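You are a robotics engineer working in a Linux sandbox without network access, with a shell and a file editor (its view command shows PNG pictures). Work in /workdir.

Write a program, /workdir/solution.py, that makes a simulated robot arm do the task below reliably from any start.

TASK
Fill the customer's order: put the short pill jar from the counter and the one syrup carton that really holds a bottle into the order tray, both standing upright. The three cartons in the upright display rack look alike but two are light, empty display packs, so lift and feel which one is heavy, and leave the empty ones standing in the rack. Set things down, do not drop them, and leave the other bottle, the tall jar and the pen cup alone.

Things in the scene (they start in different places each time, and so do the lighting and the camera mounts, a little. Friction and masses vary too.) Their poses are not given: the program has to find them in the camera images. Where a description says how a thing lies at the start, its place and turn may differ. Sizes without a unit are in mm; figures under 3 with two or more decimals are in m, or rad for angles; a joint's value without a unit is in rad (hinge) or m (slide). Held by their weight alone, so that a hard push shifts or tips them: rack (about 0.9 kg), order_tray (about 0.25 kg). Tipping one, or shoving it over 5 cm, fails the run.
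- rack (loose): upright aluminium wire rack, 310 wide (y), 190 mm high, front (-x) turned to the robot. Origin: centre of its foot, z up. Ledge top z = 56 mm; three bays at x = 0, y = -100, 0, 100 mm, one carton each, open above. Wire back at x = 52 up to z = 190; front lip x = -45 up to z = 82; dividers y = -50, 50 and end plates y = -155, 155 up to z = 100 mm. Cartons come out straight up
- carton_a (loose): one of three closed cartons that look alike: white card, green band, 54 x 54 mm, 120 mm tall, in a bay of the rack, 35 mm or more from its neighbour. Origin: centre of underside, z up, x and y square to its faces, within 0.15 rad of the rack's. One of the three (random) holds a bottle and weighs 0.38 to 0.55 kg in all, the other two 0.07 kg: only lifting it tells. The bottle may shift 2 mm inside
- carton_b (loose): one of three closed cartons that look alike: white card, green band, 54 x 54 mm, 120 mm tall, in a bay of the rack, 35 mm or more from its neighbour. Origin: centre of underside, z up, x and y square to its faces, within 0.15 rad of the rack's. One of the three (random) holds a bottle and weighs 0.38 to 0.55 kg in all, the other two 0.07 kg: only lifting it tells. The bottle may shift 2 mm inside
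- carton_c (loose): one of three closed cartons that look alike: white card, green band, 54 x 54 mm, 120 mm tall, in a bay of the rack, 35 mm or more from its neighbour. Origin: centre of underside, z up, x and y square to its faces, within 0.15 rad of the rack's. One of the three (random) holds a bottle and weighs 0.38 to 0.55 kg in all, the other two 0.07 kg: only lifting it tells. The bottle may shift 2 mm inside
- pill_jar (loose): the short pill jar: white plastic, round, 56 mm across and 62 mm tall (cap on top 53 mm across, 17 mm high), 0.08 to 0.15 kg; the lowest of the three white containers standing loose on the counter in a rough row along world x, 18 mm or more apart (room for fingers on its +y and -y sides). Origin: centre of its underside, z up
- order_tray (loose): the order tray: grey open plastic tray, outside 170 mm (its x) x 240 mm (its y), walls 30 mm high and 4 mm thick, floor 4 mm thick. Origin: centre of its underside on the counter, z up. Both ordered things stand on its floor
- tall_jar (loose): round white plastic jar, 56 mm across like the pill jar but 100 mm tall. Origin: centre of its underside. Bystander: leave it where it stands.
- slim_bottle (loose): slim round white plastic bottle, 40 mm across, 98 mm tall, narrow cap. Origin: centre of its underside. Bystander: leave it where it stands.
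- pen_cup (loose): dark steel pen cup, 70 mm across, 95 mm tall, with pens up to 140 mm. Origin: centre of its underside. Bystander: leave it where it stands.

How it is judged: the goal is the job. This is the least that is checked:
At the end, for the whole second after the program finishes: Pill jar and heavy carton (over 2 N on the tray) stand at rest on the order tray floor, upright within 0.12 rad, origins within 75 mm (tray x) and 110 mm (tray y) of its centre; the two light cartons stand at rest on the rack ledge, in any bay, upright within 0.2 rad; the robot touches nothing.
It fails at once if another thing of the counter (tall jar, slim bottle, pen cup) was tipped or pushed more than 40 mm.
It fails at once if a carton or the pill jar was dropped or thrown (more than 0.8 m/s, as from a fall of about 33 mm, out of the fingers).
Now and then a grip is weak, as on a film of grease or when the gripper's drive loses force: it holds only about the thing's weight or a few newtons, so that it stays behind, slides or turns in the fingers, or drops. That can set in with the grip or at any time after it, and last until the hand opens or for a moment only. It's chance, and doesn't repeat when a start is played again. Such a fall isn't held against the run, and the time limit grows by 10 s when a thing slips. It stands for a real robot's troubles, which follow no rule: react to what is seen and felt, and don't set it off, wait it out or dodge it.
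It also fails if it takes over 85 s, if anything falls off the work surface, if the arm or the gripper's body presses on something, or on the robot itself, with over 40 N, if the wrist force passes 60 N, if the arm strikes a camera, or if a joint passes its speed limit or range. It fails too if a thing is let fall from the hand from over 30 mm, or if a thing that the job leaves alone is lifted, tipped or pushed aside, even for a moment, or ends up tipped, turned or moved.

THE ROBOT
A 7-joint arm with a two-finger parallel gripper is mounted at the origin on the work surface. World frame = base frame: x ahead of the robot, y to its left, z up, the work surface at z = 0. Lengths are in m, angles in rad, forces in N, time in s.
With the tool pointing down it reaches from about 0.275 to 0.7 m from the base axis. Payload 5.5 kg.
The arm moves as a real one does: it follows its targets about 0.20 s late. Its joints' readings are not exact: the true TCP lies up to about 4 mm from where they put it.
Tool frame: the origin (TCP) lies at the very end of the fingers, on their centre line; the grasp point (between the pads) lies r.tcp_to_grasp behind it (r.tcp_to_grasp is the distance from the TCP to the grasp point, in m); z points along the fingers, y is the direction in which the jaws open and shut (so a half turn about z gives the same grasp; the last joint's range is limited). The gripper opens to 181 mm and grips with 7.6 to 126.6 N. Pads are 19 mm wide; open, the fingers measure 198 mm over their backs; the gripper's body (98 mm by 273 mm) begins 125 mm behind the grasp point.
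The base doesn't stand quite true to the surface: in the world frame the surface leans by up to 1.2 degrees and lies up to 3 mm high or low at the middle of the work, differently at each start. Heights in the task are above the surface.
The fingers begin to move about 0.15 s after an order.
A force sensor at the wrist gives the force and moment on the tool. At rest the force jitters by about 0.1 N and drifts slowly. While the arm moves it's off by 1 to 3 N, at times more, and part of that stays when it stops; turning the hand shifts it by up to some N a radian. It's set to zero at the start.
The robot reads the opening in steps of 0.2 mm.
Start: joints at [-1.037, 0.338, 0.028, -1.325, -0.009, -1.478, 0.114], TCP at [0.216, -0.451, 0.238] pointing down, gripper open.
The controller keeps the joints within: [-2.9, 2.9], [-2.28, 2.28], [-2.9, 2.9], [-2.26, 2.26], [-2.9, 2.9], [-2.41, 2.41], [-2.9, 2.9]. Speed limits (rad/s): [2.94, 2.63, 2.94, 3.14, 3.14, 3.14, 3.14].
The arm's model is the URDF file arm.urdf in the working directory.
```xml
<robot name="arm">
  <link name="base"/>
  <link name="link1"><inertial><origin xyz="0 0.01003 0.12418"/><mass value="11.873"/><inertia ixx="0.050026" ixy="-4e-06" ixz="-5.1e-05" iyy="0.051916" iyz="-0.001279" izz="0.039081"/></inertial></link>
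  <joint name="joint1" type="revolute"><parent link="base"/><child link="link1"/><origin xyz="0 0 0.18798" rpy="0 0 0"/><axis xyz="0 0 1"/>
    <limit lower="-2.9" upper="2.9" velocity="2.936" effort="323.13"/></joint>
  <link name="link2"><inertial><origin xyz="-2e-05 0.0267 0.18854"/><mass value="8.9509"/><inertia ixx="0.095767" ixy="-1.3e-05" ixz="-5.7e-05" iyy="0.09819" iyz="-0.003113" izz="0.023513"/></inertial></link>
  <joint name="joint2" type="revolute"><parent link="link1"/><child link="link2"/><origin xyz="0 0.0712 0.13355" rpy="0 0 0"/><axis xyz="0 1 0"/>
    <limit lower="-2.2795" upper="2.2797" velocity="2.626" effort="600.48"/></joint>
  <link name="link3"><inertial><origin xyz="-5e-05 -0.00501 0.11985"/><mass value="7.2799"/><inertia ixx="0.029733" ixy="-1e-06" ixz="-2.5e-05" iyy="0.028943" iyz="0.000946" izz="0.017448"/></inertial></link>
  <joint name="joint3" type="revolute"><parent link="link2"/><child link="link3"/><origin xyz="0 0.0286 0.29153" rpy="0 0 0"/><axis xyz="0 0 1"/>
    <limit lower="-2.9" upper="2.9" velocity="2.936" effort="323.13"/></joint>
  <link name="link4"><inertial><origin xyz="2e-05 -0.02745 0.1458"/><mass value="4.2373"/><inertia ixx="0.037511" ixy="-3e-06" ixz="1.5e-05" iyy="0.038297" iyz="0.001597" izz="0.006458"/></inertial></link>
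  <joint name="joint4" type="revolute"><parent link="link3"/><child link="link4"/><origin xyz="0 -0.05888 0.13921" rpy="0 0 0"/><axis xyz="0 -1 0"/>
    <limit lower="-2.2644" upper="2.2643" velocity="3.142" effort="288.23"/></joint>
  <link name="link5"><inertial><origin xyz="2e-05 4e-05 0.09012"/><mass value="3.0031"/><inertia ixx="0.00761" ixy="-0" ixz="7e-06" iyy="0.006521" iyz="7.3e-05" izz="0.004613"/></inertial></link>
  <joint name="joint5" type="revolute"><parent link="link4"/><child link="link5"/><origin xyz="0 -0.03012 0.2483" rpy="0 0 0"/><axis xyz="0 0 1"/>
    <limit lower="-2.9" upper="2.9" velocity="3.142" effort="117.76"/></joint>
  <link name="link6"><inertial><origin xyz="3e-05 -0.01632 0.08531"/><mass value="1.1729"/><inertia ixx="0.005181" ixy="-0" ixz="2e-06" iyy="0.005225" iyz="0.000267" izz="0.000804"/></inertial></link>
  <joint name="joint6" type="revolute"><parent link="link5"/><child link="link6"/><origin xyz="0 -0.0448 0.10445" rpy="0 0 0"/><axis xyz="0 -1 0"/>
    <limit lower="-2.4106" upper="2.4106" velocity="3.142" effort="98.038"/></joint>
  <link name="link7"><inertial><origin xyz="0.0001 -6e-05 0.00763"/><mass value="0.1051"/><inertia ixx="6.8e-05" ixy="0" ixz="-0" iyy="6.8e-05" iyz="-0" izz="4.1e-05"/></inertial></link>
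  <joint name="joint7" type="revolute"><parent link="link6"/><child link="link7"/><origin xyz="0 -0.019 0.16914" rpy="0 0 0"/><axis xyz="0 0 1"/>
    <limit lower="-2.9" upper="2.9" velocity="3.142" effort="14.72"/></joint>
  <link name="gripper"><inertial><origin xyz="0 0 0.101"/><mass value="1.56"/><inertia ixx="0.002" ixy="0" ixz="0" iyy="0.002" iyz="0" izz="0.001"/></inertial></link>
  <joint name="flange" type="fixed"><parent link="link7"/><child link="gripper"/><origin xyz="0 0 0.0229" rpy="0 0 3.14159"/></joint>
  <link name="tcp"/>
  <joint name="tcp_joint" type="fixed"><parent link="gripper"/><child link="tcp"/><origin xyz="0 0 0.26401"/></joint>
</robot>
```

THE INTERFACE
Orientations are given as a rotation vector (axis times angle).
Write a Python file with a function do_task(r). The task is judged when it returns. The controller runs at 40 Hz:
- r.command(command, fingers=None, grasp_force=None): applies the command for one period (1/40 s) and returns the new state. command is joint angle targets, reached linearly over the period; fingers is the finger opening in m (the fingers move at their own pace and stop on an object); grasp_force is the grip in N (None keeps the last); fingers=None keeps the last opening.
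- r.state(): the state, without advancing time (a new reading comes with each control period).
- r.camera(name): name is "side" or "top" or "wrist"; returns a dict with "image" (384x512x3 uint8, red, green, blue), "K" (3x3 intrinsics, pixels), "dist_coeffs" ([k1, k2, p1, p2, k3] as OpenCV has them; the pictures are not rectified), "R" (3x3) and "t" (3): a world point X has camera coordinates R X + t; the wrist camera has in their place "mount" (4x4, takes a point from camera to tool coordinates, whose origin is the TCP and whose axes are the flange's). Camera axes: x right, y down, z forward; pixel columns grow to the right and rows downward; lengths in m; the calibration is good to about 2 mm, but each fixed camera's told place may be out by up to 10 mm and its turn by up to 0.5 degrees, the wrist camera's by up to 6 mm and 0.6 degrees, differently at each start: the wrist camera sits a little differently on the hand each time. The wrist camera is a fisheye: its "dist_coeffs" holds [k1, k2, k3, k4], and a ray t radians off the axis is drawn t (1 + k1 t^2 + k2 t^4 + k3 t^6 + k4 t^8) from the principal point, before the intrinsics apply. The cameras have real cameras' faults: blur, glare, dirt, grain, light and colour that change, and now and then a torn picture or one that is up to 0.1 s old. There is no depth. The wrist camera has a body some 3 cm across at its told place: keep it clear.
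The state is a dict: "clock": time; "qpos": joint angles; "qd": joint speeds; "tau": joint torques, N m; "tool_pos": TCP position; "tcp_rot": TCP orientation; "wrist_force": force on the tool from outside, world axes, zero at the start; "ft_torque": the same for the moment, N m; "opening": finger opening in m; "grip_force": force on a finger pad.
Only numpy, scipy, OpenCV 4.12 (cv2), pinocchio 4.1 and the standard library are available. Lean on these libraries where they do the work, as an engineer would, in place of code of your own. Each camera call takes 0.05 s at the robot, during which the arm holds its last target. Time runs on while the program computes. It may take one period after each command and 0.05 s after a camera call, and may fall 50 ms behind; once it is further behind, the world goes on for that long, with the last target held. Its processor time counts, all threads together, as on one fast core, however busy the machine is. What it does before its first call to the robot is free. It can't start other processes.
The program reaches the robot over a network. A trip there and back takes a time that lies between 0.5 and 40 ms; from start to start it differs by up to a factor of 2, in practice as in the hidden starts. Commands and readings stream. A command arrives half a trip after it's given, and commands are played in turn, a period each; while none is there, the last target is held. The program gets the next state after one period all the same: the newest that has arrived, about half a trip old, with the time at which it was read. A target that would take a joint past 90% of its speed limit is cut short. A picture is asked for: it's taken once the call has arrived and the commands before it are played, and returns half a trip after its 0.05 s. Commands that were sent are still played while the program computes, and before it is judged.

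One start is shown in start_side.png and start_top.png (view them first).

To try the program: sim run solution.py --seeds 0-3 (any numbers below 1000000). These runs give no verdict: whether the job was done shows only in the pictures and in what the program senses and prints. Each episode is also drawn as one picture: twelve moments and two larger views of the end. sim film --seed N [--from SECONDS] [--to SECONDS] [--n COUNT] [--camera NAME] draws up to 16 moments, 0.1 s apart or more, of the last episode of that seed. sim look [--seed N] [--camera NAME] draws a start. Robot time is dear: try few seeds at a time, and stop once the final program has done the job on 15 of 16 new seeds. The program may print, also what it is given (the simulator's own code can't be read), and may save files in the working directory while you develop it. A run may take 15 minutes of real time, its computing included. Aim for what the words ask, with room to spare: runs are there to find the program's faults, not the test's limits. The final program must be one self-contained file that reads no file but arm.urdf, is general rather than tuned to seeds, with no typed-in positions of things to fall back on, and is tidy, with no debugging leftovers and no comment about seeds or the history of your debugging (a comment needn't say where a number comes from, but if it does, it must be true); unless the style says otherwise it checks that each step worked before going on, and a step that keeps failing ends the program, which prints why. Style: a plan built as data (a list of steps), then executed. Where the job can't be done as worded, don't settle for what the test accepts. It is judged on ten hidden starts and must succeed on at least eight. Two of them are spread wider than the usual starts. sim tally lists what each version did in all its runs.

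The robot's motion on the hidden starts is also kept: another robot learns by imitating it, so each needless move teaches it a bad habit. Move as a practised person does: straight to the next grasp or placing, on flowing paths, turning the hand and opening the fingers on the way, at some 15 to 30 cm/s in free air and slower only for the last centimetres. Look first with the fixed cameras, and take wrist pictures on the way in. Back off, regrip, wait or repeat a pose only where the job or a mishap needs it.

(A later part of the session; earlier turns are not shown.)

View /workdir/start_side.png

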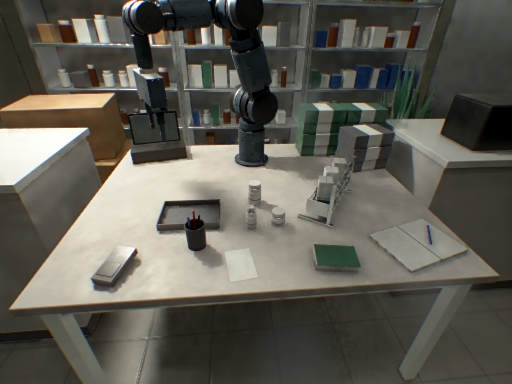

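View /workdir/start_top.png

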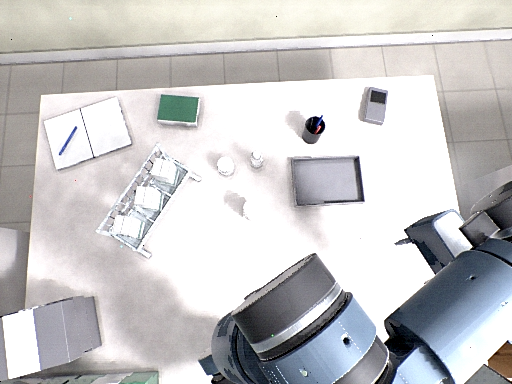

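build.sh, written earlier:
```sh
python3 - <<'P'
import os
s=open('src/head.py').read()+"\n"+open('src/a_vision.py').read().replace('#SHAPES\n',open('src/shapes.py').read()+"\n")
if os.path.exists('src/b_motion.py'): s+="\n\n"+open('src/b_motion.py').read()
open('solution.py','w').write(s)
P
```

```bash
cd /workdir; cat > src/head.py <<'E'
"""Fill the order: stand the pill jar and the one full syrup carton in the order tray.

Seeing: edge models of all things are fitted to the side, top and wrist pictures, and one Gaussian belief
holds their poses together with the errors of the cameras, the counter and the arm.
Moving: straight legs, as high as the things below ask, with their corners rounded by a filter.
Doing: build_plan() lists the steps and execute() runs them, starting an item over after a mishap.
Lengths are in m, except in the Shape models, which are given in mm.
"""
import collections
import copy
import functools
import itertools

import cv2
import numpy as np
import pinocchio as pin
from scipy import ndimage

cv2.setNumThreads(1)
MODEL = pin.buildModelFromUrdf("arm.urdf")

CARTONS = ("right carton", "middle carton", "left carton")
PILL_JAR = "pill jar"
BAYS = dict(zip(CARTONS, (-0.1, 0.0, 0.1)))
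LEDGE, TRAY_FLOOR = 0.056, 0.004
REACH = (0.275, 0.7)
HEAVY = 2.2                    # N; an empty carton weighs 0.7, the full one 3.7 or more

DT = 0.025
FAST, BRISK, GENTLE, CREEP = 0.28, 0.15, 0.06, 0.018      # m/s
TURN_RATE = 1.2                # rad/s
TRIES = 4                      # mishaps that one item may have

EDGE_ERROR, MODEL_ERROR = 1.0, 0.4     # pixels, of one edge point and of a whole outline
PICTURE_AGE = 0.045            # s by which a picture usually precedes the state read after it
SEEN = 0.24                    # fit quality from which a thing counts as seen

UP = np.array([0.0, 0.0, 1.0])
FLIP = np.diag([1.0, -1.0, -1.0, 1.0])


class Mishap(Exception):
    """A step did not have the effect it should."""

E
cat > src/shapes.py <<'E'
RACK_BOXES = mirrored((-75, 75, 146, 164, 0, 10), (46, 58, 149, 161, 10, 190),             # feet, posts
                      (-45, 46, 153, 157, 44, 100), (-43, 48, 48, 52, 56, 100))            # end plates, dividers
RACK_BOXES += [(48, 56, -149, 149, 182, 190), (48, 56, -149, 149, 116, 124),               # rails
               (-47, -43, -153, 153, 50, 82), (-43, 56, -153, 153, 50, 56)]                # lip, ledge
RACK = Shape(RACK_BOXES, step=10)
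FULL_RACK = Shape(RACK_BOXES + [(-30, 30, y - 30, y + 30, 56, 176) for y in (-100, 0, 100)], drawn=RACK_BOXES, step=10)
CARTON = Shape([(-27, 27, -27, 27, 0, 120)], tone=1)
GREEN_BAND = 0.036
TRAY = Shape(mirrored((-85, 85, 116, 120, 0, 30))
             + [(-85, -81, -120, 120, 0, 30), (81, 85, -120, 120, 0, 30), (-85, 85, -120, 120, 0, 4)],
             drawn=[(-85, 85, -120, 120, 0, 30)], step=8, tone=-1)
CUP = Shape(cylinders=[(35, 0, 95)], tone=-1)
CUP_WITH_PENS = Shape(cylinders=[(55, 0, 140)])
JARS = {PILL_JAR: Shape(cylinders=[(28, 0, 42), (26.5, 45, 62)], rings=[(28, 16)], step=5, tone=1),
        "tall jar": Shape(cylinders=[(28, 0, 80), (26.5, 83, 100)], rings=[(28, 27), (28, 62)], step=5, tone=1),
        "slim bottle": Shape(cylinders=[(20, 0, 74), (13, 82, 98)], rings=[(20, 26), (20, 56)], step=5, tone=1)}
FOOTPRINTS = {"tray": (0.085, 0.12), "rack": (0.05, 0.16), "cup": (0.025, 0.025)}
LYING = twist((-0.045, 0, 0.028, 0, np.pi / 2, 0))


def finger_shape(opening):
    """The hand as the wrist camera sees it. The edges of the fingers' ends calibrate that camera."""
    y = 500 * opening
    return Shape(mirrored((-8.5, 8.5, y, y + 8, -80, -1), (-16, 16, y, y + 12, -136, -80))
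                 + [(-29, 29, -150, 150, -230, -133)],
                 drawn=mirrored((-8.5, 8.5, y, y + 8, -60, -1)), step=4, tone=-1)


def hand_points(opening):
    """Points on the finger blades, their shanks, the gripper's body and the wrist, in the tool frame."""
    y = opening / 2
    return np.r_[grid((-0.0095, 0, 0.0095), (-y - 0.0085, -y, y, y + 0.0085), (0, -0.04)),
                 grid((-0.018, 0, 0.018), (-y - 0.013, y + 0.013), (-0.078,)),
                 grid(np.linspace(-0.049, 0.049, 5), np.linspace(-0.137, 0.137, 11), (-0.134,)),
                 grid((-0.049, 0.049), np.linspace(-0.137, 0.137, 7), (-0.23,)),
                 grid((-0.1, 0.1), (-0.05, 0, 0.05), (-0.25, -0.46))]
E
python3 - <<'E'
from ed import Ed
with Ed('src/a_vision.py') as e:
    e.between('class Shape:','        self.boxes =','''def wrapped(angle):
    return (angle + np.pi) % (2 * np.pi) - np.pi


def unflipped(T):
    """Whether a pose's z axis points up."""
    return T[2, 2] > 0.9


def gaps(prisms, points):
    """Horizontal distance from points (..., 3) to each prism (first axis), and their height over its top."""
    x, y, yaw, half_x, half_y, radius, top = prisms.T.reshape(7, -1, *[1] * (points.ndim - 1)).astype(np.float32)
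    points = points.astype(np.float32)
    dx, dy = points[..., 0] - x, points[..., 1] - y
    u = np.maximum(np.abs(dx * np.cos(yaw) + dy * np.sin(yaw)) - half_x, 0)
    v = np.maximum(np.abs(dy * np.cos(yaw) - dx * np.sin(yaw)) - half_y, 0)
    return np.sqrt(u * u + v * v) - radius, points[..., 2] - top


def placed(poses, points):
    """The points moved by each of several poses."""
    poses = np.asarray(poses)
    return points @ poses[:, :3, :3].transpose(0, 2, 1) + poses[:, None, :3, 3]


class Shape:
    """A solid of boxes (x0, x1, y0, y1, z0, z1) and upright cylinders (radius, z0, z1), given in mm.

    `drawn` are the boxes whose edges are looked for, where those differ from the solid's, and `rings`
    (radius, z) are label borders. `tone` is 1 for a white thing, whose top is its brightest face, and -1
    for a thing darker than what lies behind it."""

    def __init__(self, boxes=(), cylinders=(), drawn=None, rings=(), step=6.0, tone=0):
        self.tone, self.top = tone, max(part[-1] for part in (*boxes, *cylinders)) / 1000
'''.replace('unflipped','upright'))
    e.rep('def edges(self, eye):','def edges(self, eye, up=UP):')
    e.between('            on_top = ','        return points, tangents, polarity','''            up = np.sign(up) * (np.abs(up) == np.abs(up).max())
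            on_top = points @ up > (self.creases[:, 0] @ up).max() - 1e-6
            inward = -(first + second) * (up == 0)
            polarity = self.tone * on_top * np.where(outline, 0.6, 1) * np.sign((across * inward).sum(1))
''')
    e.rep('self.grey = greys[0] if len(greys) == 1 else np.median(greys, 0)','''self.image, grey = shots[0]["image"], greys[0] if len(greys) == 1 else np.median(greys, 0)
        self.grey = grey''')
    e.rep('np.sqrt(self.grey + 4)','np.sqrt(grey + 4)'); e.rep('[self.grey[::4, ::4] < 245]','[grey[::4, ::4] < 245]')
    e.rep('''np.ones((3, 3))) + noise)
        signed''','''np.ones((3, 3))) + noise)
        signed''')
    e.between('    def visible_edges','        # The ways the outline','''    def visible_edges(self, view, name):
        """A thing's edges that nothing hides, in camera coordinates."""
        T = self.where(name, view.frame)
        points, tangents, polarity = self.shape[name].edges(np.linalg.inv(T)[:3, 3], self.where(name)[2, :3])
        points, tangents = moved(T, points), tangents @ T[:3, :3].T
        keep = points[:, 2] > 0.35 * np.linalg.norm(points, axis=1)
        for other, shape in self.shape.items():
            if other != name and (view.frame == "wrist" or "hand" not in self.chain(other)):
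                T = self.where(view.frame, other)
                keep &= ~shape.hides(moved(T, points), T[:3, 3])
        return points[keep], tangents[keep], polarity[keep]

    def levers(self, base, name, points, pull):
        """How far points of `name` move along the vectors `pull` (both in frame `base`) per error of each frame."""
        J = np.zeros((len(points), len(self.cov)))
        ours = set(self.chain(name))
        for frame in ours ^ set(self.chain(base)):
            T = self.where(base, frame)
            d = pull @ T[:3, :3].T * (1 if frame in ours else -1)
            J[:, self.slot[frame]] = np.c_[d, np.cross(moved(T, points), d)]
        return J

    def doubt(self, name):
        """The largest standard deviation of a thing's place, level with the counter, as the arm would meet it."""
        J = self.levers("arm", name, np.tile(self.where(name, "arm")[:3, 3], (2, 1)), np.eye(3)[:2])
        return np.sqrt(np.linalg.eigvalsh(J @ self.cov @ J.T)[-1])

    def fuse(self, view, name, least=0.2):
        """Fit a thing's edges to the picture and, if the fit's quality (0 to 1, returned) is at least `least`,
        update all frames."""
        points, tangents, polarity = self.visible_edges(view, name)
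        if len(points) < 10:
            return 0.0
        every = 1 + len(points) // 250
        points, tangents, polarity = points[::every], tangents[::every], polarity[::every]
        pixel, normal, scale = view.normals(points, tangents)
        weight = np.minimum(scale * self.shape[name].step * every / 3, 1)

''')
    e.rep('        J = self.jacobian(view, name, points, normal)\n','''        shifted = view.project(points[:, None] + 1e-4 * np.eye(3)) - pixel[:, None]
        J = self.levers(view.frame, name, points, (shifted * normal.conj()[:, None]).real / 1e-4)
''')
    e.rep('A = np.c_[J[:, used] @ root, MODEL_ERROR * normal.real, MODEL_ERROR * normal.imag]','''swell = ((pixel - pixel.mean()) * normal.conj()).real / pixel.std()
        A = np.c_[J[:, used] @ root, MODEL_ERROR * np.c_[normal.real, normal.imag, swell]]''')
    e.between('    def score(self','    def best_row','''    def score(self, views, base, shape, rest, places, blur, count):
        """Edge evidence, from `count` points, for a shape in pose `rest` at each (x, y, yaw) in frame `base`."""
        total = np.zeros(len(places))
        turn = np.exp(1j * places[:, 2])
        turns = np.zeros((len(places), 3, 3))
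        turns[:, 0, 0], turns[:, 0, 1], turns[:, 1, 0], turns[:, 1, 1] = turn.real, turn.imag, -turn.imag, turn.real
        turns[:, 2, 2] = 1
        for view in views:
            T = self.where(base, view.frame)
            eye = np.linalg.inv(T)[:3, 3]
            bearing = (eye[0] - places[:, 0] + 1j * (eye[1] - places[:, 1])) / turn
            sector = np.rint(np.angle(bearing) / 0.4)
            for s in np.unique(sector):
                group = np.flatnonzero(sector == s)
                middle = bearing[group].mean()
                points, tangents, polarity = shape.edges(
                    moved(np.linalg.inv(rest), np.array([middle.real, middle.imag, eye[2]])), rest[2, :3])
                pick = np.random.default_rng(0).permutation(len(points))[:count]
                R = (turns[group] @ T[:3, :3].T).astype(np.float32)
                origin = (places[group, :2] @ T[:3, :2].T + T[:3, 3]).astype(np.float32)
                pixel, normal, scale = view.normals(moved(rest, points[pick]).astype(np.float32) @ R + origin[:, None],
                                                    (tangents[pick] @ rest[:3, :3].T).astype(np.float32) @ R)
                seen = view.response(pixel, normal, polarity[pick], blur) * np.minimum(scale * shape.step, 3)
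                total[group] += seen.mean(1) * len(points)
        return total

    def search(self, views, base, shape, places, step, keep, rest=np.eye(4)):
        """Coarse-to-fine search from places (x, y, yaw), `step` apart. Returns distinct finds, best first."""
        step = np.array(step)
        around = grid(*[(-1, 0, 1) if s else (0,) for s in step])
        for level, (count, beam) in enumerate(((40, 20 + 10 * keep), (80, 6 + 3 * keep), (200, keep))):
            if level:
                step = step / 2
                places = np.unique((places[:, None] + around * step).reshape(-1, 3).round(5), axis=0)
            places = places[np.argsort(-self.score(views, base, shape, rest, places, round(130 * step[0], 1), count))]
            chosen, free = [], np.ones(len(places), bool)
            apart = (0, 1.5 * step[0], 0.012)[level]
            while len(chosen) < beam and free.any():
                chosen.append(free.argmax())
                free &= np.abs((places - places[chosen[-1]]) * (1, 1, 0.15)).max(1) > apart
            places = places[chosen]
        return places


class Scene(Belief):
    """What is known of the cameras and of the things on the counter."""

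    def __init__(self, shots, hand):
        super().__init__()
        self.put("plane", None, pose(0.5), (0, 0, 0.002, 0.009, 0.009, 0))
        self.put("counter", "plane", pose(-0.5), np.zeros(6))
        self.put("arm", None, np.eye(4), (0.002, 0.002, 0.002, 0, 0, 0))
        self.put("hand", "arm", hand, np.zeros(6))
        self.put("wrist", "hand", np.array(shots["wrist"][0]["mount"]), [0.003] * 3 + [0.005] * 3)
        self.views = []
        for name in ("top", "side"):
            T = np.eye(4)
            T[:3, :3], T[:3, 3] = shots[name][0]["R"], shots[name][0]["t"]
            self.put(name, None, np.linalg.inv(T), [0.005] * 6)
            self.views.append(View(name, shots[name]))

    def adopt(self, name, parent, shape, place, sigma, turn=0.0):
        """Start a thing at a place that a search gave."""
        self.put(name, parent, pose(*place[:2], 0, place[2]), (sigma, sigma, 0, 0, 0, turn), shape)

    def fit(self, views, name):
        return max(self.fuse(view, name) for view in views)

    def find(self, views, shape, step, turns=(0.0,), share=0.3, keep=1, beyond=0.1):
        """Search the `share` of the hand's reach that is richest in edges for a shape, turned by one of `turns`
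        from the direction away from the robot."""
        xy = grid(np.arange(0.15, 1, step), np.arange(-1, 1, step))
        spots = np.c_[xy, np.full(len(xy), shape.top / 2)]
        spots = spots[(np.hypot(*xy.T) > REACH[0]) & (np.hypot(*xy.T) < REACH[1] + beyond)]
        for name in FOOTPRINTS.keys() & self.shape.keys():
            outside = np.abs(moved(self.where("counter", name), spots)[:, :2]) - FOOTPRINTS[name]
            spots = spots[np.linalg.norm(np.maximum(outside, 0), axis=1) > 0.015]
        busy = 0.0
        for view in views:
            pixel = view.project(moved(self.where("counter", view.frame), spots))
            busy += ndimage.map_coordinates(view.busy, [pixel.imag, pixel.real], order=0)
        xy = spots[busy >= np.quantile(busy, 1 - share), :2]
        places = np.c_[np.repeat(xy, len(turns), 0), (np.arctan2(xy[:, 1], xy[:, 0])[:, None] + turns).ravel()]
        return self.search(views, "counter", shape, places, (step, step, np.ptp(turns[:2])), keep)

    def survey(self):
        """Find everything in the fixed cameras' pictures. Returns each thing's fit quality.
        The rack and the cup come first: they bring the cameras into line, so that the tray's shadow cannot."""
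        views, quality = self.views, {}
        place = self.find(views, FULL_RACK, 0.012, np.arange(-9, 10) * 0.09, share=0.15, keep=4)[0]
        self.adopt("rack", "counter", FULL_RACK, place, 0.012, 0.03)
        quality["rack"] = self.fit(views, "rack")
        self.shape["rack"] = RACK
        self.put("ledge", "rack", pose(z=LEDGE), np.zeros(6))
        for name in CARTONS:
            self.find_in_bay(views, name)
        for name in CARTONS:
            self.fit(views, name)
        self.adopt("cup", "counter", CUP, self.find(views, CUP, 0.014, share=1, keep=3, beyond=0.25)[0], 0.008)
        quality["cup"] = self.fit(views, "cup")
        place = self.find(views, TRAY, 0.022, np.arange(16) * np.pi / 16, share=1, keep=3)[0]
        self.adopt("tray", "counter", TRAY, place, 0.004, 0.02)
        quality["tray"] = self.fit(views, "tray")
        self.find_jars()
        return quality

    def find_in_bay(self, views, name):
        """Place a carton in its bay, at any turn."""
        shifts = np.arange(-2, 3) * 0.006
        places = grid(shifts, BAYS[name] + shifts, np.arange(-5, 5) * np.pi / 20)
        x, y, yaw = self.search(views, "ledge", CARTON, places, (0.006, 0.006, np.pi / 20), 1)[0]
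        self.adopt(name, "ledge", CARTON, (x, y, wrapped(4 * yaw) / 4), 0.003, 0.06)

    def blanked(self, views, names):
        return [view.without([view.project(self.visible_edges(view, n)[0]) for n in names]) for view in views]

    def find_jars(self):
        """Place the three white containers and tell them apart, from all pictures kept. Returns the pill jar's
        fit quality."""
        for name in JARS:
            self.shape.pop(name, None)
        rest = self.blanked(self.views, ("rack", "cup"))
        options = [self.find(rest, shape, 0.008, share=0.25, keep=7) for shape in JARS.values()]
        for (name, shape), place in zip(JARS.items(), self.best_row(self.views, options)):
            self.adopt(name, "counter", shape, place, 0.004)
        return {name: self.fit(self.views, name) for name in JARS}[PILL_JAR]

''')
    e.between('    def best_row',None,'''    def best_row(self, views, options):
        """The places, one per white container, that together explain the most edges, as they hide each other."""
        shapes = list(JARS.values())
        keys = [(k, i) for k in range(3) for i in range(len(options[k]))]
        spots = {(k, i): options[k][i] * (1, 1, 0) for k, i in keys}
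        evidence, shown = collections.defaultdict(list), collections.defaultdict(list)
        for view in views:
            T = self.where("counter", view.frame)
            eye = np.linalg.inv(T)[:3, 3]
            edges = [shapes[k].edges(eye - spots[k, i]) for k, i in keys]
            owner = np.repeat(np.arange(len(keys)), [len(e[0]) for e in edges])
            points, tangents, polarity = (np.concatenate(part) for part in zip(*edges))
            points = points + np.array(list(spots.values()))[owner]
            pixel, normal, scale = view.normals(moved(T, points), tangents @ T[:3, :3].T)
            value = view.response(pixel[None], normal[None], polarity, 0.5)[0] - 0.05
            value *= np.minimum(scale * shapes[0].step, 3)
            for name, shape in self.shape.items():
                if "hand" not in self.chain(name):
                    S = self.where("counter", name)
                    value *= ~shape.hides(moved(S, points), moved(S, eye))
            for n, (k, i) in enumerate(keys):
                evidence[k, i].append(value * (owner == n))
                shown[k, i].append(~shapes[k].hides(points - spots[k, i], eye - spots[k, i]) | (owner == n))
        evidence, shown = ({key: np.concatenate(parts) for key, parts in d.items()} for d in (evidence, shown))

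        def total(choice):
            a, b, c = enumerate(choice)
            for one, other in ((a, b), (a, c), (b, c)):
                dx, dy, _ = spots[one] - spots[other]
                gap = np.hypot(dx, dy) - shapes[one[0]].cylinders[0, 0] - shapes[other[0]].cylinders[0, 0]
                if not 0.005 < gap < 0.4 or abs(dy) > 0.25:
                    return -np.inf
            return (evidence[a] + evidence[b] + evidence[c])[shown[a] & shown[b] & shown[c]].sum()

        best = max(itertools.product(*[range(len(o)) for o in options]), key=total)
        return [o[i] for o, i in zip(options, best)]

    def wrist_view(self, shot, state, spin, names):
        """Take in a wrist picture, given the state read after it and the hand's speed along its own axes.
        The picture's age is the one at which the named things fit best."""
        hand = twist(np.r_[state["tool_pos"], state["tcp_rot"]])
        travelled = np.linalg.norm(hand[:3, 3] - self.local["hand"][:3, 3])
        self.loosen("arm", np.array([0.002, 0.002, 0.0015, 0, 0, 0]) * np.sqrt(travelled))
        self.put("hand", "arm", hand @ twist(-PICTURE_AGE * spin), [0.0005] * 3 + [0.002] * 3)
        self.put("fingers", "hand", np.eye(4), np.zeros(6), finger_shape(state["opening"]))
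        view, spread = View("wrist", [shot]), 0.03
        edges = [self.visible_edges(view, name) for name in names if "hand" not in self.chain(name)]
        if sum(len(e[0]) for e in edges) > 50 and np.linalg.norm(spin[:3]) > 0.15:
            points, tangents, polarity = (np.concatenate(part) for part in zip(*edges))
            extra, M = np.arange(-0.04, 0.13, 0.008), self.local["wrist"]
            clouds = placed([np.linalg.solve(M, twist(t * spin) @ M) for t in extra], points)
            pixel, normal, _ = view.normals(clouds, tangents)
            age = extra[np.argmax(view.response(pixel, normal, polarity, 1.0).mean(1) - 2 * extra ** 2)]
            self.local["hand"], spread = self.local["hand"] @ twist(-age * spin), 0.015
        self.cov[self.slot["hand"], self.slot["hand"]] += np.outer(spin, spin) * spread ** 2
        return view

    def keep(self, view):
        """Keep the present wrist picture for later searches."""
        view.frame = f"picture {len(self.views)}"
        self.put(view.frame, "counter", self.where("wrist", "counter"), [0.002] * 6)
        self.views.append(view)

    def follow_slip(self, view, name):
        """Look for a slide or turn of the held thing between the pads and take it over. Returns both."""
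        points, tangents, polarity = self.visible_edges(view, name)
        if len(points) < 10:
            return 0.0, 0.0
        down, M = -self.where("hand")[2, :3], self.local["wrist"]
        slips = grid(np.arange(-0.002, 0.06, 0.002), np.arange(-6, 7) * 0.07)
        moves = np.array([twist((0, 0, -0.012, 0, turn, 0)) @ twist((*(slide * down + 0.012 * UP), 0, 0, 0))
                          for slide, turn in slips])
        seen = np.linalg.inv(M) @ moves @ M
        pixel, normal, _ = view.normals(placed(seen, points), tangents @ seen[:, :3, :3].transpose(0, 2, 1))
        value = view.response(pixel, normal, 0 * polarity, 0.6).mean(1)
        still = (np.abs(slips) < (0.005, 0.08)).all(1)
        print("   slip?", slips[value.argmax()].round(3), "%.2f vs %.2f" % (value.max(), value[still].max()))
        if value.max() < 1.4 * value[still].max() + 0.03:
            return 0.0, 0.0
        self.local[name] = moves[value.argmax()] @ self.local[name]
        return slips[value.argmax()]

    def relocate(self, views, name, near):
        """Find an item again, standing or lying, around the place `near`. Returns the fit's quality."""
        shape, finds = self.shape[name], [(self.parent[name], self.local[name])]
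        if shape is CARTON:
            self.find_in_bay(views, name)
            finds.append(("ledge", self.local[name]))
        del self.shape[name]
        rest = self.blanked(views, [n for n in self.shape if n not in ("tray", "fingers")])
        xy = near[:2] + grid(*[np.arange(-0.24, 0.24, 0.01)] * 2)
        solid = self.prisms()
        xy = xy[gaps(solid[solid[:, 6] > 0.04], np.c_[xy, 0 * xy[:, 0]])[0].min(0) > 0.015]
        for how, turns in ((np.eye(4), 8 if shape is CARTON else 1), (LYING, 32)):
            places = np.c_[np.repeat(xy, turns, 0), np.tile(np.arange(turns) * np.pi / 16, len(xy))]
            found = self.search(rest, "counter", shape, places, (0.01, 0.01, np.pi / 16 * (turns > 1)), 4, how)
            finds += [("counter", pose(x, y, TRAY_FLOOR / 2, yaw) @ how) for x, y, yaw in found]

        def start(find):
            turn = 0.06 * np.abs(find[1][2, :3]) * (shape is CARTON or not upright(find[1]))
            self.put(name, *find, np.r_[0.004 - 0.002 * np.abs(find[1][2, :3]), turn], shape)

        def quality(find):
            start(find)
            return sum(self.fuse(view, name, least=np.inf) for view in views)

        print("   finds", [(f[1][:3, 3].round(3).tolist(), round(f[1][2, 2]), round(float(quality(f)), 2)) for f in finds])
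        start(max(finds, key=quality))
        if shape is CARTON and not upright(self.local[name]):
            if self.greenness(views, name, shape.top - GREEN_BAND) > self.greenness(views, name, GREEN_BAND):
                start(("counter", self.local[name] @ twist((0, 0, shape.top, np.pi, 0, 0))))
        return self.fit(views, name)

    def greenness(self, views, name, height):
        """How green the upper face of a lying carton is, `height` from its underside."""
        up = self.where(name, "counter")[2, :3]
        points = 0.027 * up + grid((-0.015, 0, 0.015), height + np.array([-0.006, 0, 0.006])) @ [np.cross(UP, up), UP]
        total = 0.0
        for view in views:
            pixel = view.project(moved(self.where(name, view.frame), points))
            red, green = (ndimage.map_coordinates(view.image[..., c], [pixel.imag, pixel.real], float, 1).mean()
                          for c in (0, 1))
            total += (green - red) / (green + red + 20)
        return total

    def prisms(self, without=()):
        """Everything on the counter as upright prisms: rows of x, y, yaw, half sizes, rounding, top."""
        rows = []
        for name, shape in self.shape.items():
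            if name in without or "hand" in self.chain(name):
                continue
            T, shape = self.where(name, "counter"), CUP_WITH_PENS if shape is CUP else shape
            if upright(T):
                rows += [(*moved(T, box.mean(1))[:2], yaw_of(T), *np.ptp(box, axis=1)[:2] / 2, 0, T[2, 3] + box[2, 1])
                         for box in shape.boxes]
                rows += [(*T[:2, 3], 0, 0, 0, radius, T[2, 3] + top) for radius, _, top in shape.cylinders]
            else:
                x, y, z = moved(T, UP * shape.top / 2)
                rows.append((x, y, np.arctan2(T[1, 2], T[0, 2]), shape.top / 2, 0.028, 0, z + 0.028))
        return np.array(rows)

    def in_tray(self, name):
        T = self.where(name, "tray")
        return "hand" not in self.chain(name) and upright(T) and (np.abs(T[:3, 3]) < (0.06, 0.095, 0.02)).all()
''')
E
cat > src/b_motion.py <<'E'
# ---------------------------------------------------------------- motion

def tool_pose(p):
    """The tool's transform from x, y, z, yaw, pitch, roll; with no pitch and roll it points down."""
    T = pose(*p[:3])
    T[:3, :3] = pin.rpy.rpyToMatrix(p[5], p[4], p[3])
    return T @ FLIP


def tool_vector(T):
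    """The inverse of tool_pose, with the yaw within a half turn of the direction away from the robot."""
    roll, pitch, yaw = pin.rpy.matrixToRpy((T @ FLIP)[:3, :3])
    outward = np.arctan2(T[1, 3], T[0, 3])
    return np.r_[T[:3, 3], outward + wrapped(yaw - outward), pitch, roll]


def clearance(prisms, poses, points):
    """The least room left around tool points, at each tool pose and on the way straight down to it."""
    cloud = placed(poses, points)
    centre = cloud[..., :2].mean((0, 1))
    distance = np.hypot(*(prisms[:, :2] - centre).T) - np.hypot(*prisms[:, 3:5].T) - prisms[:, 5]
    near = prisms[distance < np.linalg.norm(cloud[..., :2] - centre, axis=-1).max() + 0.03]
    return np.minimum(np.maximum(*gaps(near, cloud)).min((0, 2), initial=1.0), 2 * cloud[..., 2].min(1))


def upper_hull(points):
    hull = []
    for x, y in points:
        while len(hull) > 1:
            (x0, y0), (x1, y1) = hull[-2:]
            if (y1 - y0) * (x - x0) > (y - y0) * (x1 - x0) + 1e-9:
                break
            hull.pop()
        hull.append((x, y))
    return hull


class Arm:
    """Streams joint targets. A guide point runs along straight legs, and a filter rounds its corners."""

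    KERNEL = np.bartlett(17)[1:-1] / np.bartlett(17).sum()

    def __init__(self, r):
        self.r, self.data, self.tcp = r, MODEL.createData(), MODEL.getFrameId("tcp")
        self.state = r.state()
        self.q = np.array(self.state["qpos"])
        self.fingers, self.squeeze = self.state["opening"], None
        self.forces = collections.deque([self.state["wrist_force"]], maxlen=40)
        self.halt()

    def measured(self):
        return twist(np.r_[self.state["tool_pos"], self.state["tcp_rot"]])

    def spin(self):
        """The hand's speed and turning rate along its own axes."""
        return pin.computeFrameJacobian(MODEL, self.data, self.state["qpos"], self.tcp, pin.LOCAL) @ self.state["qd"]

    def force(self, periods):
        return np.mean(list(self.forces)[-periods:], 0)

    def lag(self):
        """How far the hand is behind the guide point."""
        return np.linalg.norm(self.guide[:3] - self.state["tool_pos"])

    def halt(self):
        """Stay where the hand is now, dropping the rest of the motion."""
        self.guide = tool_vector(self.measured())
        self.trail = collections.deque([self.guide] * len(self.KERNEL), maxlen=len(self.KERNEL))

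    def solve(self, q, target):
        """Damped inverse kinematics from q, with the spare joint drawn to zero and the elbow kept bent.
        Returns the joint angles and the error left."""
        for _ in range(4):
            J = pin.computeFrameJacobian(MODEL, self.data, q, self.tcp, pin.LOCAL_WORLD_ALIGNED)
            T = pin.updateFramePlacement(MODEL, self.data, self.tcp)
            error = np.r_[target[:3, 3] - T.translation, 0.2 * pin.log3(target[:3, :3] @ T.rotation.T)]
            J[3:] *= 0.2
            excess = q[3] - np.clip(q[3], -2.2, -0.3)
            J = np.r_[J, 0.02 * np.eye(7)[2:3], 2.0 * bool(excess) * np.eye(7)[3:4]]
            q = q + np.linalg.solve(J.T @ J + 1e-5 * np.eye(7), J.T @ np.r_[error, -0.002 * q[2], -2.0 * excess])
            q = np.clip(q, MODEL.lowerPositionLimit + 0.05, MODEL.upperPositionLimit - 0.05)
        return q, np.linalg.norm(error)

    def can_reach(self, target):
        """Whether the arm gets to a tool pose, and from a little above it, with its wrist neither straight nor
        folded."""
        q, end = self.q, tool_vector(target)
        above = end + (0, 0, 0.04, 0, 0, 0)
        for p in [*np.linspace(self.guide, above, 8)[1:], above, end]:
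            q, error = self.solve(q, tool_pose(p))
            if not 0.3 < -q[5] < 2.2:
                return False
        return error < 0.001

    def tick(self):
        self.trail.append(self.guide)
        step = self.solve(self.q, tool_pose(self.KERNEL @ np.array(self.trail)))[0] - self.q
        self.q = self.q + step / max(1, np.abs(step).max() / (1.8 * DT))
        self.state = self.r.command(self.q, self.fingers, self.squeeze)
        self.forces.append(self.state["wrist_force"])

    def advance(self, target, speed):
        """One period towards a tool pose. Returns whether the guide point is there."""
        way = tool_vector(target) - self.guide
        periods = max(np.linalg.norm(way[:3]) / speed, np.abs(way[3:]).max() / TURN_RATE) / DT
        self.guide = self.guide + way / max(periods, 1)
        self.tick()
        return periods <= 1

    def wait(self, limit, done=lambda: False):
        for _ in range(round(limit / DT)):
            if done():
                break
            self.tick()


# ---------------------------------------------------------------- the job

Grip = collections.namedtuple("Grip", "width squeeze depths")
GRIPS = {**dict.fromkeys(CARTONS, Grip(0.054, 25.0, (0.058, 0.045))), PILL_JAR: Grip(0.056, 18.0, (0.044, 0.035, 0.026))}


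class Job:
    """The actions and conditions that the plan's steps name. Tool poses are in the counter's frame, and a
    goal is a function that gives one, `up` higher, since each picture may shift it."""

    def __init__(self, r):
        self.r, self.arm = r, Arm(r)
        self.scene = None
        self.held = None             # the item between the fingers
        self.taken_from = None       # the tool's pose when it closed on that item
        self.weights = {}
        self.empty_force = np.zeros(3)
        self.slid = 0.0

    # Conditions

    def always(self, item):
        return True

    def heavy(self):
        return next((name for name in CARTONS if self.weights.get(name, 0) >= HEAVY), None)

    def wanted(self, item):
        """Whether the item is, or may be, part of the order and is not in the tray yet."""
        if item in CARTONS and item != self.heavy():
            return not self.heavy() and item not in self.weights
        return not self.scene.in_tray(item)

    def holding_wanted(self, item):
        return self.held == item and self.wanted(item)

    def holding_empty(self, item):
        return self.held == item and not self.wanted(item)

    def first_time_at_rack(self, item):
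        return len(self.scene.views) > 2

    # Sensing

    def to_robot(self, T):
        return self.scene.where("counter", "arm") @ T

    def guided(self):
        return self.scene.where("arm", "counter") @ tool_pose(self.arm.guide)

    def actual(self):
        return self.scene.where("arm", "counter") @ self.arm.measured()

    def fixed_view(self, camera, count):
        return View(camera, [self.r.camera(camera) for _ in range(count)])

    def look(self, *names):
        """Take a wrist picture and fit the named things to it. Returns the view and the fits' qualities."""
        shot = self.r.camera("wrist")
        self.arm.state = self.r.state()
        view = self.scene.wrist_view(shot, self.arm.state, self.arm.spin(), names)
        quality = {name: self.scene.fuse(view, name) for name in names}
        print("   look %.2f" % self.arm.state["clock"], {k: round(float(v), 2) for k, v in quality.items()})
        return view, quality

    def sight(self, item):
        """Fix the item's place from the wrist camera, on the way in."""
        self.scene.loosen(item, (0.001, 0.001, 0, 0, 0, 0))
        in_bay = self.scene.parent[item] == "ledge"
        if in_bay:
            view, quality = self.look("fingers", "rack", *CARTONS)
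        else:
            view, quality = self.look("fingers", *dict.fromkeys((item, *JARS)))
        if in_bay and quality[item] < 0.3 < quality["rack"]:
            self.scene.find_in_bay([view], item)
            self.scene.fuse(view, item)

    def check_hold(self):
        """Look whether the held item has moved between the fingers. Returns whether it has."""
        slide, turn = self.scene.follow_slip(self.look()[0], self.held)
        self.slid += slide
        if slide or turn:
            print(f"the {self.held} slid {1000 * slide:.0f} mm and turned {turn:.2f} rad in the fingers")
        return bool(slide or turn)

    def watch(self):
        """Raise a Mishap on losing the item, on a failing grip while it can be set straight back, or on a knock."""
        state = self.arm.state
        if self.held:
            if state["opening"] < GRIPS[self.held].width - 0.008:
                raise Mishap(f"the {self.held} slipped out of the fingers")
            if state["grip_force"] < 0.4 * self.arm.squeeze and self.over_origin():
                raise Mishap(f"the grip on the {self.held} went weak")
        if np.linalg.norm(self.arm.force(2) - self.empty_force) > 16:
            raise Mishap("the hand met something")

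    def over_origin(self):
        return np.linalg.norm((self.actual() - self.taken_from)[:2, 3]) < 0.012

    # Moving

    def go(self, goal, up, speed, until=lambda: False):
        while not (self.arm.advance(self.to_robot(goal(up)), speed) or until()):
            self.watch()

    def origin(self, up=0.0):
        return pose(z=up) @ self.taken_from

    def held_points(self, up=0.0):
        """Points on the held item's edges, in the tool frame."""
        return moved(self.scene.where(self.held, "hand"), self.scene.shape[self.held].creases[::3, 0] + up * UP)

    def route(self, start, end, opening, drop):
        """Waypoints (share of the way, height) on the straight line between two tool vectors, over all things
        below, to `drop` or more above the end."""
        points = hand_points(opening)
        if self.held:
            points = np.r_[points, self.held_points()]
        length = np.linalg.norm((end - start)[:2])
        share = np.linspace(0, 1, int(length / 0.015 + np.abs(end - start)[3:].max() / 0.15) + 2)
        cloud = placed([tool_pose((start + s * (end - start)) * (1, 1, 0, 1, 1, 1)) for s in share], points)
        beside, above = gaps(self.scene.prisms(), cloud)
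        margin = np.minimum(0.012 + 0.3 * length * np.minimum(share, 1 - share), 0.03)
        over = 0.04 if self.held else 0.028
        height = np.where(beside < margin[:, None], over - above, 0).max((0, 2))
        height = ndimage.maximum_filter1d(np.maximum(height, over - cloud[..., 2].min(1)), 3)
        height[0], height[-1] = max(height[0], start[2]), max(height[-1], end[2] + drop)
        return upper_hull(zip(share, height))

    def travel(self, goal, opening, drop, looks=()):
        """Up, over and to a place above the goal. `looks` are (distance left, action) for the way, farthest first."""
        start, looks, slid = tool_vector(self.guided()), list(looks), self.slid
        for share, height in self.route(start, tool_vector(goal()), opening, drop):
            there = False
            while not there:
                end = tool_vector(goal())
                point = start + share * (end - start)
                point[2] = height + self.slid - slid
                if share:
                    speed = min(FAST, 0.12 + 1.6 * np.linalg.norm(self.guided()[:2, 3] - end[:2]))
                else:
                    speed = min(0.2, GENTLE + 6 * (self.guided()[2, 3] - start[2]))
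                there = self.arm.advance(self.to_robot(tool_pose(point)), speed)
                self.watch()
                if share and not self.held:
                    self.arm.fingers = opening
                if share and looks and np.linalg.norm(self.actual()[:2, 3] - end[:2]) < looks[0][0]:
                    looks.pop(0)[1]()

    def choose(self, poses, points, costs, plenty, without=()):
        """The index of the reachable tool pose that best trades room against cost and turning, and its room."""
        room = clearance(self.scene.prisms(without), poses, points)
        vectors = np.array([tool_vector(T) for T in poses])
        off_outward = np.abs(vectors[:, 3] - np.arctan2(vectors[:, 1], vectors[:, 0]))
        costs = costs + 0.5 * np.abs(vectors[:, 3] - self.arm.guide[3]) + 2 * np.maximum(off_outward - 1.0, 0)
        for i in np.argsort(costs + 12 * np.maximum(1 - room / plenty, 0) ** 2):
            if room[i] > 0.001 and self.arm.can_reach(self.to_robot(poses[i])):
                return i, room[i]
        return None, 0.0

    def plan_grasp(self, item):
        """The tool's pose in the item's frame, and the opening to come in with. A lying item is taken with
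        the hand leaning towards its top, so that the hand need not lie flat to stand it up."""
        shape, grip, T = self.scene.shape[item], GRIPS[item], self.scene.where(item, "counter")
        turns = np.arange(4) * np.pi / 2 if shape is CARTON or not upright(T) else np.arange(32) * np.pi / 16
        if upright(T):
            options = grid(turns, (0, -0.25, 0.25), grip.depths)
        else:
            options = grid(turns, (-1.15, -0.95, -0.75, -0.55, 0.55, 0.75, 0.95, 1.15), grip.depths[:1])
        grasps = np.array([pose(z=shape.top - depth + 0.012) @ tool_pose((0, 0, 0, turn, pitch, 0)) @ pose(z=0.012)
                           for turn, pitch, depth in options])
        poses = T @ grasps
        outward = (poses[:, :2, 0] * poses[:, :2, 3]).sum(1) > -0.15
        usable = (poses[:, 2, 2] < -0.45) & (np.abs(poses[:, 2, 1]) < 0.3) & (outward | (not upright(T)))
        options, grasps, poses = options[usable], grasps[usable], poses[usable]
        costs = 6 * np.abs(np.abs(options[:, 1]) - (0 if upright(T) else 0.75)) + 60 * (grip.depths[0] - options[:, 2])
        for spare in (0.024, 0.017, 0.011):
            best, room = self.choose(poses, hand_points(grip.width + spare), costs, 0.018, [item])
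            if room > spare / 3:
                break
        if best is None:
            raise Mishap(f"the hand cannot get at the {item}")
        print("   grasp", item, options[best].round(2), spare, "room %.4f" % room)
        return grasps[best], grip.width + spare

    def plan_placing(self, item):
        """The item's pose in the tray: the jar at the end nearer to where it stood, the carton at the other."""
        side = np.sign(self.scene.where("tall jar", "tray")[1, 3]) * (1 if item == PILL_JAR else -1)
        options = grid((-0.025, 0, 0.025), side * np.array([0.055, 0.035, -0.05]), np.arange(16) * np.pi / 8)
        spots = np.array([pose(x, y, TRAY_FLOOR, turn) for x, y, turn in options])
        poses = self.scene.where("tray", "counter") @ spots @ self.scene.where("hand", item)
        costs = 10 * np.abs(options[:, 0]) + 15 * np.abs(options[:, 1] - 0.055 * side)
        best, room = self.choose(poses, np.r_[hand_points(0.08), self.held_points(0.025)], costs, 0.025)
        if best is None:
            raise Mishap(f"there is no room for the {item} in the tray")
        print("   place", options[best].round(3), "room %.4f" % room)
        return spots[best]

    def set_down(self, goal, doubt):
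        """Lower the held item until it is felt to stand, at most `doubt` from the goal's height, and let go.
        The grip is eased first: the arm is stiff, and so the item slides before it is pressed hard."""
        arm, item = self.arm, self.held
        arm.squeeze = 11.0 if item == self.heavy() else 8.0
        level = self.empty_force[2] - self.weights.get(item, 0.0)
        while True:
            height = (self.guided() - goal())[2, 3]
            speed = np.clip(4 * (height - doubt), CREEP, BRISK)
            there = arm.advance(self.to_robot(goal(max(height - 0.01, -doubt))), speed)
            if arm.force(2)[2] > level + 3 + 25 * np.linalg.norm(arm.spin()[:3]) or there and arm.lag() < 0.002:
                break
            if arm.state["opening"] < GRIPS[item].width - 0.008:
                raise Mishap(f"the {item} slipped out of the fingers")
        arm.halt()
        print("   touch %.2f" % arm.state["clock"], (self.actual() - goal())[:3, 3].round(4), arm.force(1).round(1))
        self.let_go()

    def let_go(self):
        """Open the fingers and note that the item stands on what is below it."""
        scene, arm, item = self.scene, self.arm, self.held
        T = self.actual() @ scene.where(item, "hand")
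        on_ledge = item in CARTONS and abs(moved(scene.where("counter", "ledge"), T[:3, 3]) - (0, BAYS[item], 0))[:2].max() < 0.025
        parent = "ledge" if on_ledge else "counter"
        T = scene.where("counter", parent) @ T
        if upright(T):
            T = pose(*T[:2, 3], 0, yaw_of(T))
        scene.put(item, parent, T, (0.002, 0.002, 0 if on_ledge else 0.003, 0, 0, 0.03 * (item in CARTONS)))
        self.held, arm.fingers = None, self.opening
        arm.wait(1, lambda: arm.state["opening"] > GRIPS[item].width + 0.003)

    # Actions

    def survey(self, item):
        counts = {"top": 3, "side": 3, "wrist": 1}
        shots = {name: [self.r.camera(name) for _ in range(count)] for name, count in counts.items()}
        self.scene = Scene(shots, self.arm.measured())
        for name, quality in self.scene.survey().items():
            if quality < SEEN:
                raise Mishap(f"the {name} is not to be seen")

    def reach(self, item):
        """Bring the open fingers around the item."""
        scene = self.scene
        grasp, self.opening = self.plan_grasp(item)

        def goal(up=0.0):
            return pose(z=up) @ scene.where(item, "counter") @ grasp

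        mouth = moved(scene.where(item, "counter"), scene.shape[item].creases[:, 0])[:, 2].max() - goal()[2, 3]
        away = tool_vector(goal()) - tool_vector(self.guided())
        if np.hypot(*away[:2]) > 0.008 or np.abs(away[3:]).max() > 0.12 or self.arm.state["opening"] < self.opening - 0.02:
            looks = [(0.08, lambda: self.sight(item))]
            if not self.weights and np.hypot(*away[:2]) > 0.45:
                looks[:0] = [(0.42, lambda: scene.keep(self.look("tray", "cup", *JARS)[0])),
                             (0.24, lambda: scene.keep(self.look("fingers", "rack", *JARS)[0]))]
            self.travel(goal, self.opening, mouth + 0.04, looks)
            self.go(goal, mouth + 0.022, 0.09)
            for _ in range(3):
                self.sight(item)
                print("   doubt %.4f" % scene.doubt(item))
                if scene.doubt(item) < 0.003:
                    break
                self.arm.wait(0.3)
            else:
                raise Mishap(f"the wrist camera does not show where the {item} is")
        self.arm.fingers = self.opening
        self.go(goal, 0.012, 0.11)
        self.go(goal, 0.0, GENTLE)
        self.arm.wait(1, lambda: self.arm.lag() < 0.006)

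    def close(self, item):
        """Order the fingers shut; until they move, note the empty hand's force and the item's exact place."""
        arm, scene = self.arm, self.scene
        arm.fingers = 0.0
        arm.squeeze = GRIPS[item].squeeze * (1 if upright(scene.where(item)) else 2)
        arm.wait(0.1)
        scene.loosen(item, (0.001, 0.001, 0, 0, 0, 0))
        self.look(item)
        arm.wait(0.05)
        self.empty_force = arm.force(5)

    def confirm_jars(self, item):
        """Tell the containers apart once more, now also from the wrist pictures taken in passing."""
        quality = self.scene.find_jars()
        del self.scene.views[2:]
        if quality < SEEN:
            print("the pill jar shows only faintly")

    def lift(self, item):
        """Check the grip, raise the item a little, and see that it comes along. A carton is weighed."""
        arm, scene, grip = self.arm, self.scene, GRIPS[item]
        arm.wait(0.6, lambda: arm.state["grip_force"] > 0.7 * arm.squeeze or arm.state["opening"] < grip.width - 0.01)
        if abs(arm.state["opening"] - grip.width) > 0.006:
            raise Mishap(f"the fingers did not close on the {item}")
        self.taken_from, self.slid = self.actual(), 0.0
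        inside = np.linalg.solve(self.taken_from, scene.where(item, "counter"))
        print("   inside", inside[:3, 3].round(4), arm.state["opening"])
        inside[1, 3] = 0
        scene.put(item, "hand", inside, np.zeros(6))
        self.held = item
        if item in CARTONS and item not in self.weights:
            self.go(self.origin, 0.014, GENTLE)
            arm.wait(1, lambda: arm.lag() < 0.003)
            arm.wait(0.15)
            weight = (self.empty_force - arm.force(8))[2]
        else:
            self.go(self.origin, 0.045, 0.07, lambda: (self.actual() - self.taken_from)[2, 3] > 0.012)
            weight = self.weights.get(item, 1.0)
        self.watch()
        if self.check_hold():
            raise Mishap(f"the {item} did not come along")
        if item in CARTONS and item not in self.weights:
            print(f"the {item} weighs {weight:.1f} N")
        self.weights[item] = weight

    def put_back(self, item):
        self.set_down(self.origin, 0.002)

    def deliver(self, item):
        """Carry the held item to the tray and stand it there."""
        spot = self.plan_placing(item)

        def goal(up=0.0):
            return pose(z=up) @ self.scene.where("tray", "counter") @ spot @ self.scene.where("hand", item)

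        far = np.linalg.norm((goal() - self.guided())[:2, 3])
        looks = [(far - 0.03, self.check_hold)] * (far > 0.3) + [(0.07, self.check_hold)]
        self.travel(goal, GRIPS[item].width, 0.05, looks)
        self.opening = GRIPS[item].width + 0.022
        self.set_down(goal, 0.007)

    def expect_heavy(self, item):
        if not self.heavy():
            self.weights.clear()
            raise Mishap("none of the cartons felt heavy")

    def withdraw(self, item):
        start = self.guided()
        self.go(lambda up: pose(z=up) @ start, 0.01, GENTLE)
        self.go(lambda up: pose(z=up) @ start, 0.11, 0.2)
        self.arm.wait(1, lambda: self.arm.lag() < 0.01)

    def inspect(self, item):
        """See that the order stands in the tray and the empty cartons in the rack."""
        names = (PILL_JAR, *CARTONS)
        views = [self.look("fingers")[0], self.fixed_view("side", 1)]
        for name in names:
            quality = self.scene.fit(views, name)
            print("   inspect", name, round(float(quality), 2))
            if quality < SEEN:
                self.search_for(name)
            if name in (PILL_JAR, self.heavy()):
                if not self.scene.in_tray(name):
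                    raise Mishap(f"the {name} does not stand in the tray")
            elif self.scene.parent[name] != "ledge":
                raise Mishap(f"the {name} does not stand in the rack")

    # Recovery

    def search_for(self, item):
        views = [self.look("fingers")[0], self.fixed_view("side", 3)]
        quality = self.scene.relocate(views, item, self.scene.where(item, "counter")[:3, 3])
        print("   relocated", self.scene.where(item, "counter")[:3].round(3).tolist(), quality)
        if quality < SEEN:
            raise Mishap(f"the {item} is not to be found")

    def recover(self, item):
        """After a mishap, leave the hand empty and the item's place known."""
        arm = self.arm
        gripped = self.held and arm.state["opening"] > GRIPS[item].width - 0.008
        arm.halt()
        if gripped:
            if not self.over_origin():
                self.travel(self.origin, GRIPS[item].width, 0.05)
            self.set_down(self.origin, 0.002)
            if self.look(item)[1][item] >= SEEN:
                return
        elif self.held:
            self.let_go()
        arm.fingers = self.opening
        start = self.guided()
        self.go(lambda up: pose(z=up) @ start, max(0.23 - start[2, 3], 0), BRISK)
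        arm.wait(1, lambda: arm.lag() < 0.003)
        arm.wait(0.3)
        self.search_for(item)


Step = collections.namedtuple("Step", "action item condition", defaults=(None, Job.always))


def build_plan():
    """The steps in order. One whose condition does not hold is passed over."""
    plan = [Step(Job.survey)]
    for carton in CARTONS:
        plan += [Step(Job.reach, carton, Job.wanted),
                 Step(Job.close, carton, Job.wanted),
                 Step(Job.confirm_jars, carton, Job.first_time_at_rack),
                 Step(Job.lift, carton, Job.wanted),
                 Step(Job.put_back, carton, Job.holding_empty),
                 Step(Job.deliver, carton, Job.holding_wanted)]
    return plan + [Step(Job.expect_heavy),
                   Step(Job.reach, PILL_JAR, Job.wanted),
                   Step(Job.close, PILL_JAR, Job.wanted),
                   Step(Job.lift, PILL_JAR, Job.wanted),
                   Step(Job.deliver, PILL_JAR, Job.holding_wanted),
                   Step(Job.withdraw),
                   Step(Job.inspect)]


def execute(job, plan):
    """Run the plan. After a mishap, recover and go through it again: the conditions skip what is done."""
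    mishaps = collections.Counter()
    steps, lost = collections.deque(plan), None
    while steps:
        step = steps.popleft()
        try:
            if step.condition(job, step.item):
                step.action(job, step.item)
        except Mishap as mishap:
            print(f"{job.arm.state['clock']:.1f} s, {step.action.__name__}: {mishap}")
            mishaps[step.item] += 1
            if mishaps[step.item] > TRIES:
                print(f"giving up: {mishap}")
                return False
            steps = collections.deque(plan if step.action is Job.survey else plan[1:])
            if step.item:
                steps.appendleft(Step(Job.recover, step.item))
    return True


def do_task(r):
    if execute(Job(r), build_plan()):
        print("the order is filled")
E
python3 - <<'E'
from ed import Ed
with Ed('tv.py') as e:
    e.between("        sc=S.Scene(d)","        A.append","        sc=S.Scene(d,np.eye(4)); q=sc.survey(); t=time.process_time()-t\n        print(i,'%.2fs'%t,np.round(list(q.values()),2),np.array([S.yaw_of(sc.local[c]) for c in ('rack',)+S.CARTONS]).round(2),np.array([sc.local[c][:2,3] for c in ('rack','tray','cup',*S.JARS)]).round(2).tolist())\n")
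with Ed('devtail.py') as e:
    e.rep("st,c))","st,c,(dict(_b[0].parent),dict(_b[0].local)) if _b else None))")
    e.rep("_snaps=[]","_snaps=[];_b=[]")
    e.rep("    q=_fuse(","    _b[:]=[self]\n    q=_fuse(")
with Ed('lg.py') as e: e.rep("q,f,g,s,c in","q,f,g,s,c,*_ in")
E
sh build.sh; python3 tv.py
```

```text
0 0.84s [0.44 0.78 0.76] [0.6  0.45 0.25 0.31] [[0.56, 0.18], [0.59, -0.37], [0.76, -0.25], [0.65, -0.14], [0.44, -0.02], [0.58, -0.08]]
1 0.88s [0.43 0.76 0.73] [0.64 0.27 0.32 0.42] [[0.49, 0.28], [0.38, -0.25], [0.73, -0.3], [0.67, -0.12], [0.46, -0.01], [0.57, -0.01]]
2 0.99s [0.39 0.73 0.72] [0.84 0.32 0.47 0.5 ] [[0.47, 0.17], [0.55, -0.31], [0.71, -0.27], [0.46, -0.1], [0.72, -0.04], [0.59, -0.03]]
3 1.15s [0.48 0.77 0.69] [0.98 0.37 0.43 0.4 ] [[0.52, 0.23], [0.48, -0.4], [0.71, -0.22], [0.52, -0.14], [0.57, -0.06], [0.7, -0.03]]
4 0.92s [0.4  0.75 0.75] [0.63 0.34 0.37 0.38] [[0.58, 0.27], [0.58, -0.34], [0.74, -0.35], [0.56, 0.05], [0.47, -0.01], [0.63, -0.05]]
5 0.84s [0.42 0.74 0.84] [0.76 0.33 0.5  0.48] [[0.6, 0.19], [0.56, -0.28], [0.74, -0.22], [0.68, -0.07], [0.55, -0.06], [0.49, -0.02]]
6 0.83s [0.45 0.74 0.75] [0.71 0.3  0.3  0.48] [[0.52, 0.32], [0.49, -0.38], [0.73, -0.25], [0.57, -0.1], [0.51, -0.02], [0.65, -0.07]]
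7 0.85s [0.42 0.74 0.7 ] [0.7  0.48 0.35 0.39] [[0.6, 0.32], [0.56, -0.34], [0.76, -0.29], [0.54, -0.11], [0.7, -0.1], [0.43, -0.04]]
8 0.84s [0.34 0.74 0.78] [0.91 0.03 0.28 0.41] [[0.47, 0.24], [0.39, -0.32], [0.7, -0.32], [0.5, -0.13], [0.53, -0.03], [0.65, -0.07]]
9 0.85s [0.43 0.74 0.8 ] [0.91 0.5  0.32 0.48] [[0.53, 0.32], [0.57, -0.43], [0.75, -0.23], [0.5, 0.03], [0.57, -0.07], [0.66, -0.05]]
10 0.96s [0.45 0.81 0.75] [0.66 0.51 0.35 0.5 ] [[0.54, 0.34], [0.53, -0.31], [0.74, -0.29], [0.63, 0.01], [0.68, -0.06], [0.4, -0.07]]
11 0.90s [0.36 0.78 0.73] [0.62 0.25 0.37 0.44] [[0.64, 0.15], [0.42, -0.37], [0.69, -0.28], [0.17, 0.56], [0.21, 0.61], [0.14, 0.72]]
12 0.93s [0.41 0.72 0.71] [0.68 0.31 0.43 0.38] [[0.55, 0.29], [0.54, -0.36], [0.77, -0.29], [0.56, -0.0], [0.71, -0.03], [0.44, -0.01]]
13 1.00s [0.4  0.74 0.77] [0.7  0.28 0.49 0.39] [[0.58, 0.27], [0.36, -0.23], [0.73, -0.35], [0.67, 0.02], [0.54, -0.09], [0.44, -0.05]]
14 1.11s [0.4  0.72 0.73] [0.94 0.41 0.29 0.41] [[0.5, 0.36], [0.58, -0.31], [0.74, -0.28], [0.53, 0.05], [0.64, -0.03], [0.56, -0.03]]
15 1.05s [0.38 0.67 0.72] [0.62 0.34 0.49 0.49] [[0.51, 0.24], [0.6, -0.38], [0.75, -0.32], [0.64, -0.08], [0.44, -0.07], [0.68, -0.02]]
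16 0.93s [0.35 0.72 0.75] [0.74 0.52 0.44 0.51] [[0.56, 0.16], [0.46, -0.31], [0.7, -0.32], [0.5, -0.0], [0.69, -0.08], [0.58, -0.05]]
17 1.07s [0.42 0.8  0.77] [0.74 0.45 0.45 0.33] [[0.52, 0.17], [0.55, -0.33], [0.7, -0.3], [0.42, 0.01], [0.54, -0.05], [0.68, -0.04]]
18 1.13s [0.4  0.8  0.78] [0.64 0.38 0.46 0.33] [[0.54, 0.33], [0.55, -0.27], [0.71, -0.28], [0.62, -0.07], [0.56, -0.0], [0.44, -0.0]]
19 0.95s [0.37 0.7  0.82] [0.63 0.39 0.38 0.42] [[0.61, 0.2], [0.39, -0.28], [0.74, -0.3], [0.69, -0.13], [0.46, -0.06], [0.6, -0.03]]
20 0.99s [0.38 0.78 0.69] [0.82 0.54 0.33 0.47] [[0.51, 0.17], [0.41, -0.36], [0.71, -0.29], [0.44, -0.1], [0.55, -0.05], [0.64, -0.07]]
21 0.97s [0.43 0.77 0.71] [0.64 0.31 0.39 0.41] [[0.55, 0.37], [0.38, -0.46], [0.71, -0.29], [0.58, -0.1], [0.46, -0.07], [0.67, -0.09]]
22 0.94s [0.44 0.76 0.66] [0.87 0.45 0.28 0.47] [[0.56, 0.24], [0.49, -0.31], [0.75, -0.25], [0.45, 0.03], [0.55, -0.06], [0.63, -0.06]]
23 0.90s [0.43 0.66 0.69] [0.65 0.34 0.35 0.37] [[0.55, 0.37], [0.52, -0.4], [0.69, -0.24], [0.51, -0.01], [0.43, -0.06], [0.67, -0.09]]
```

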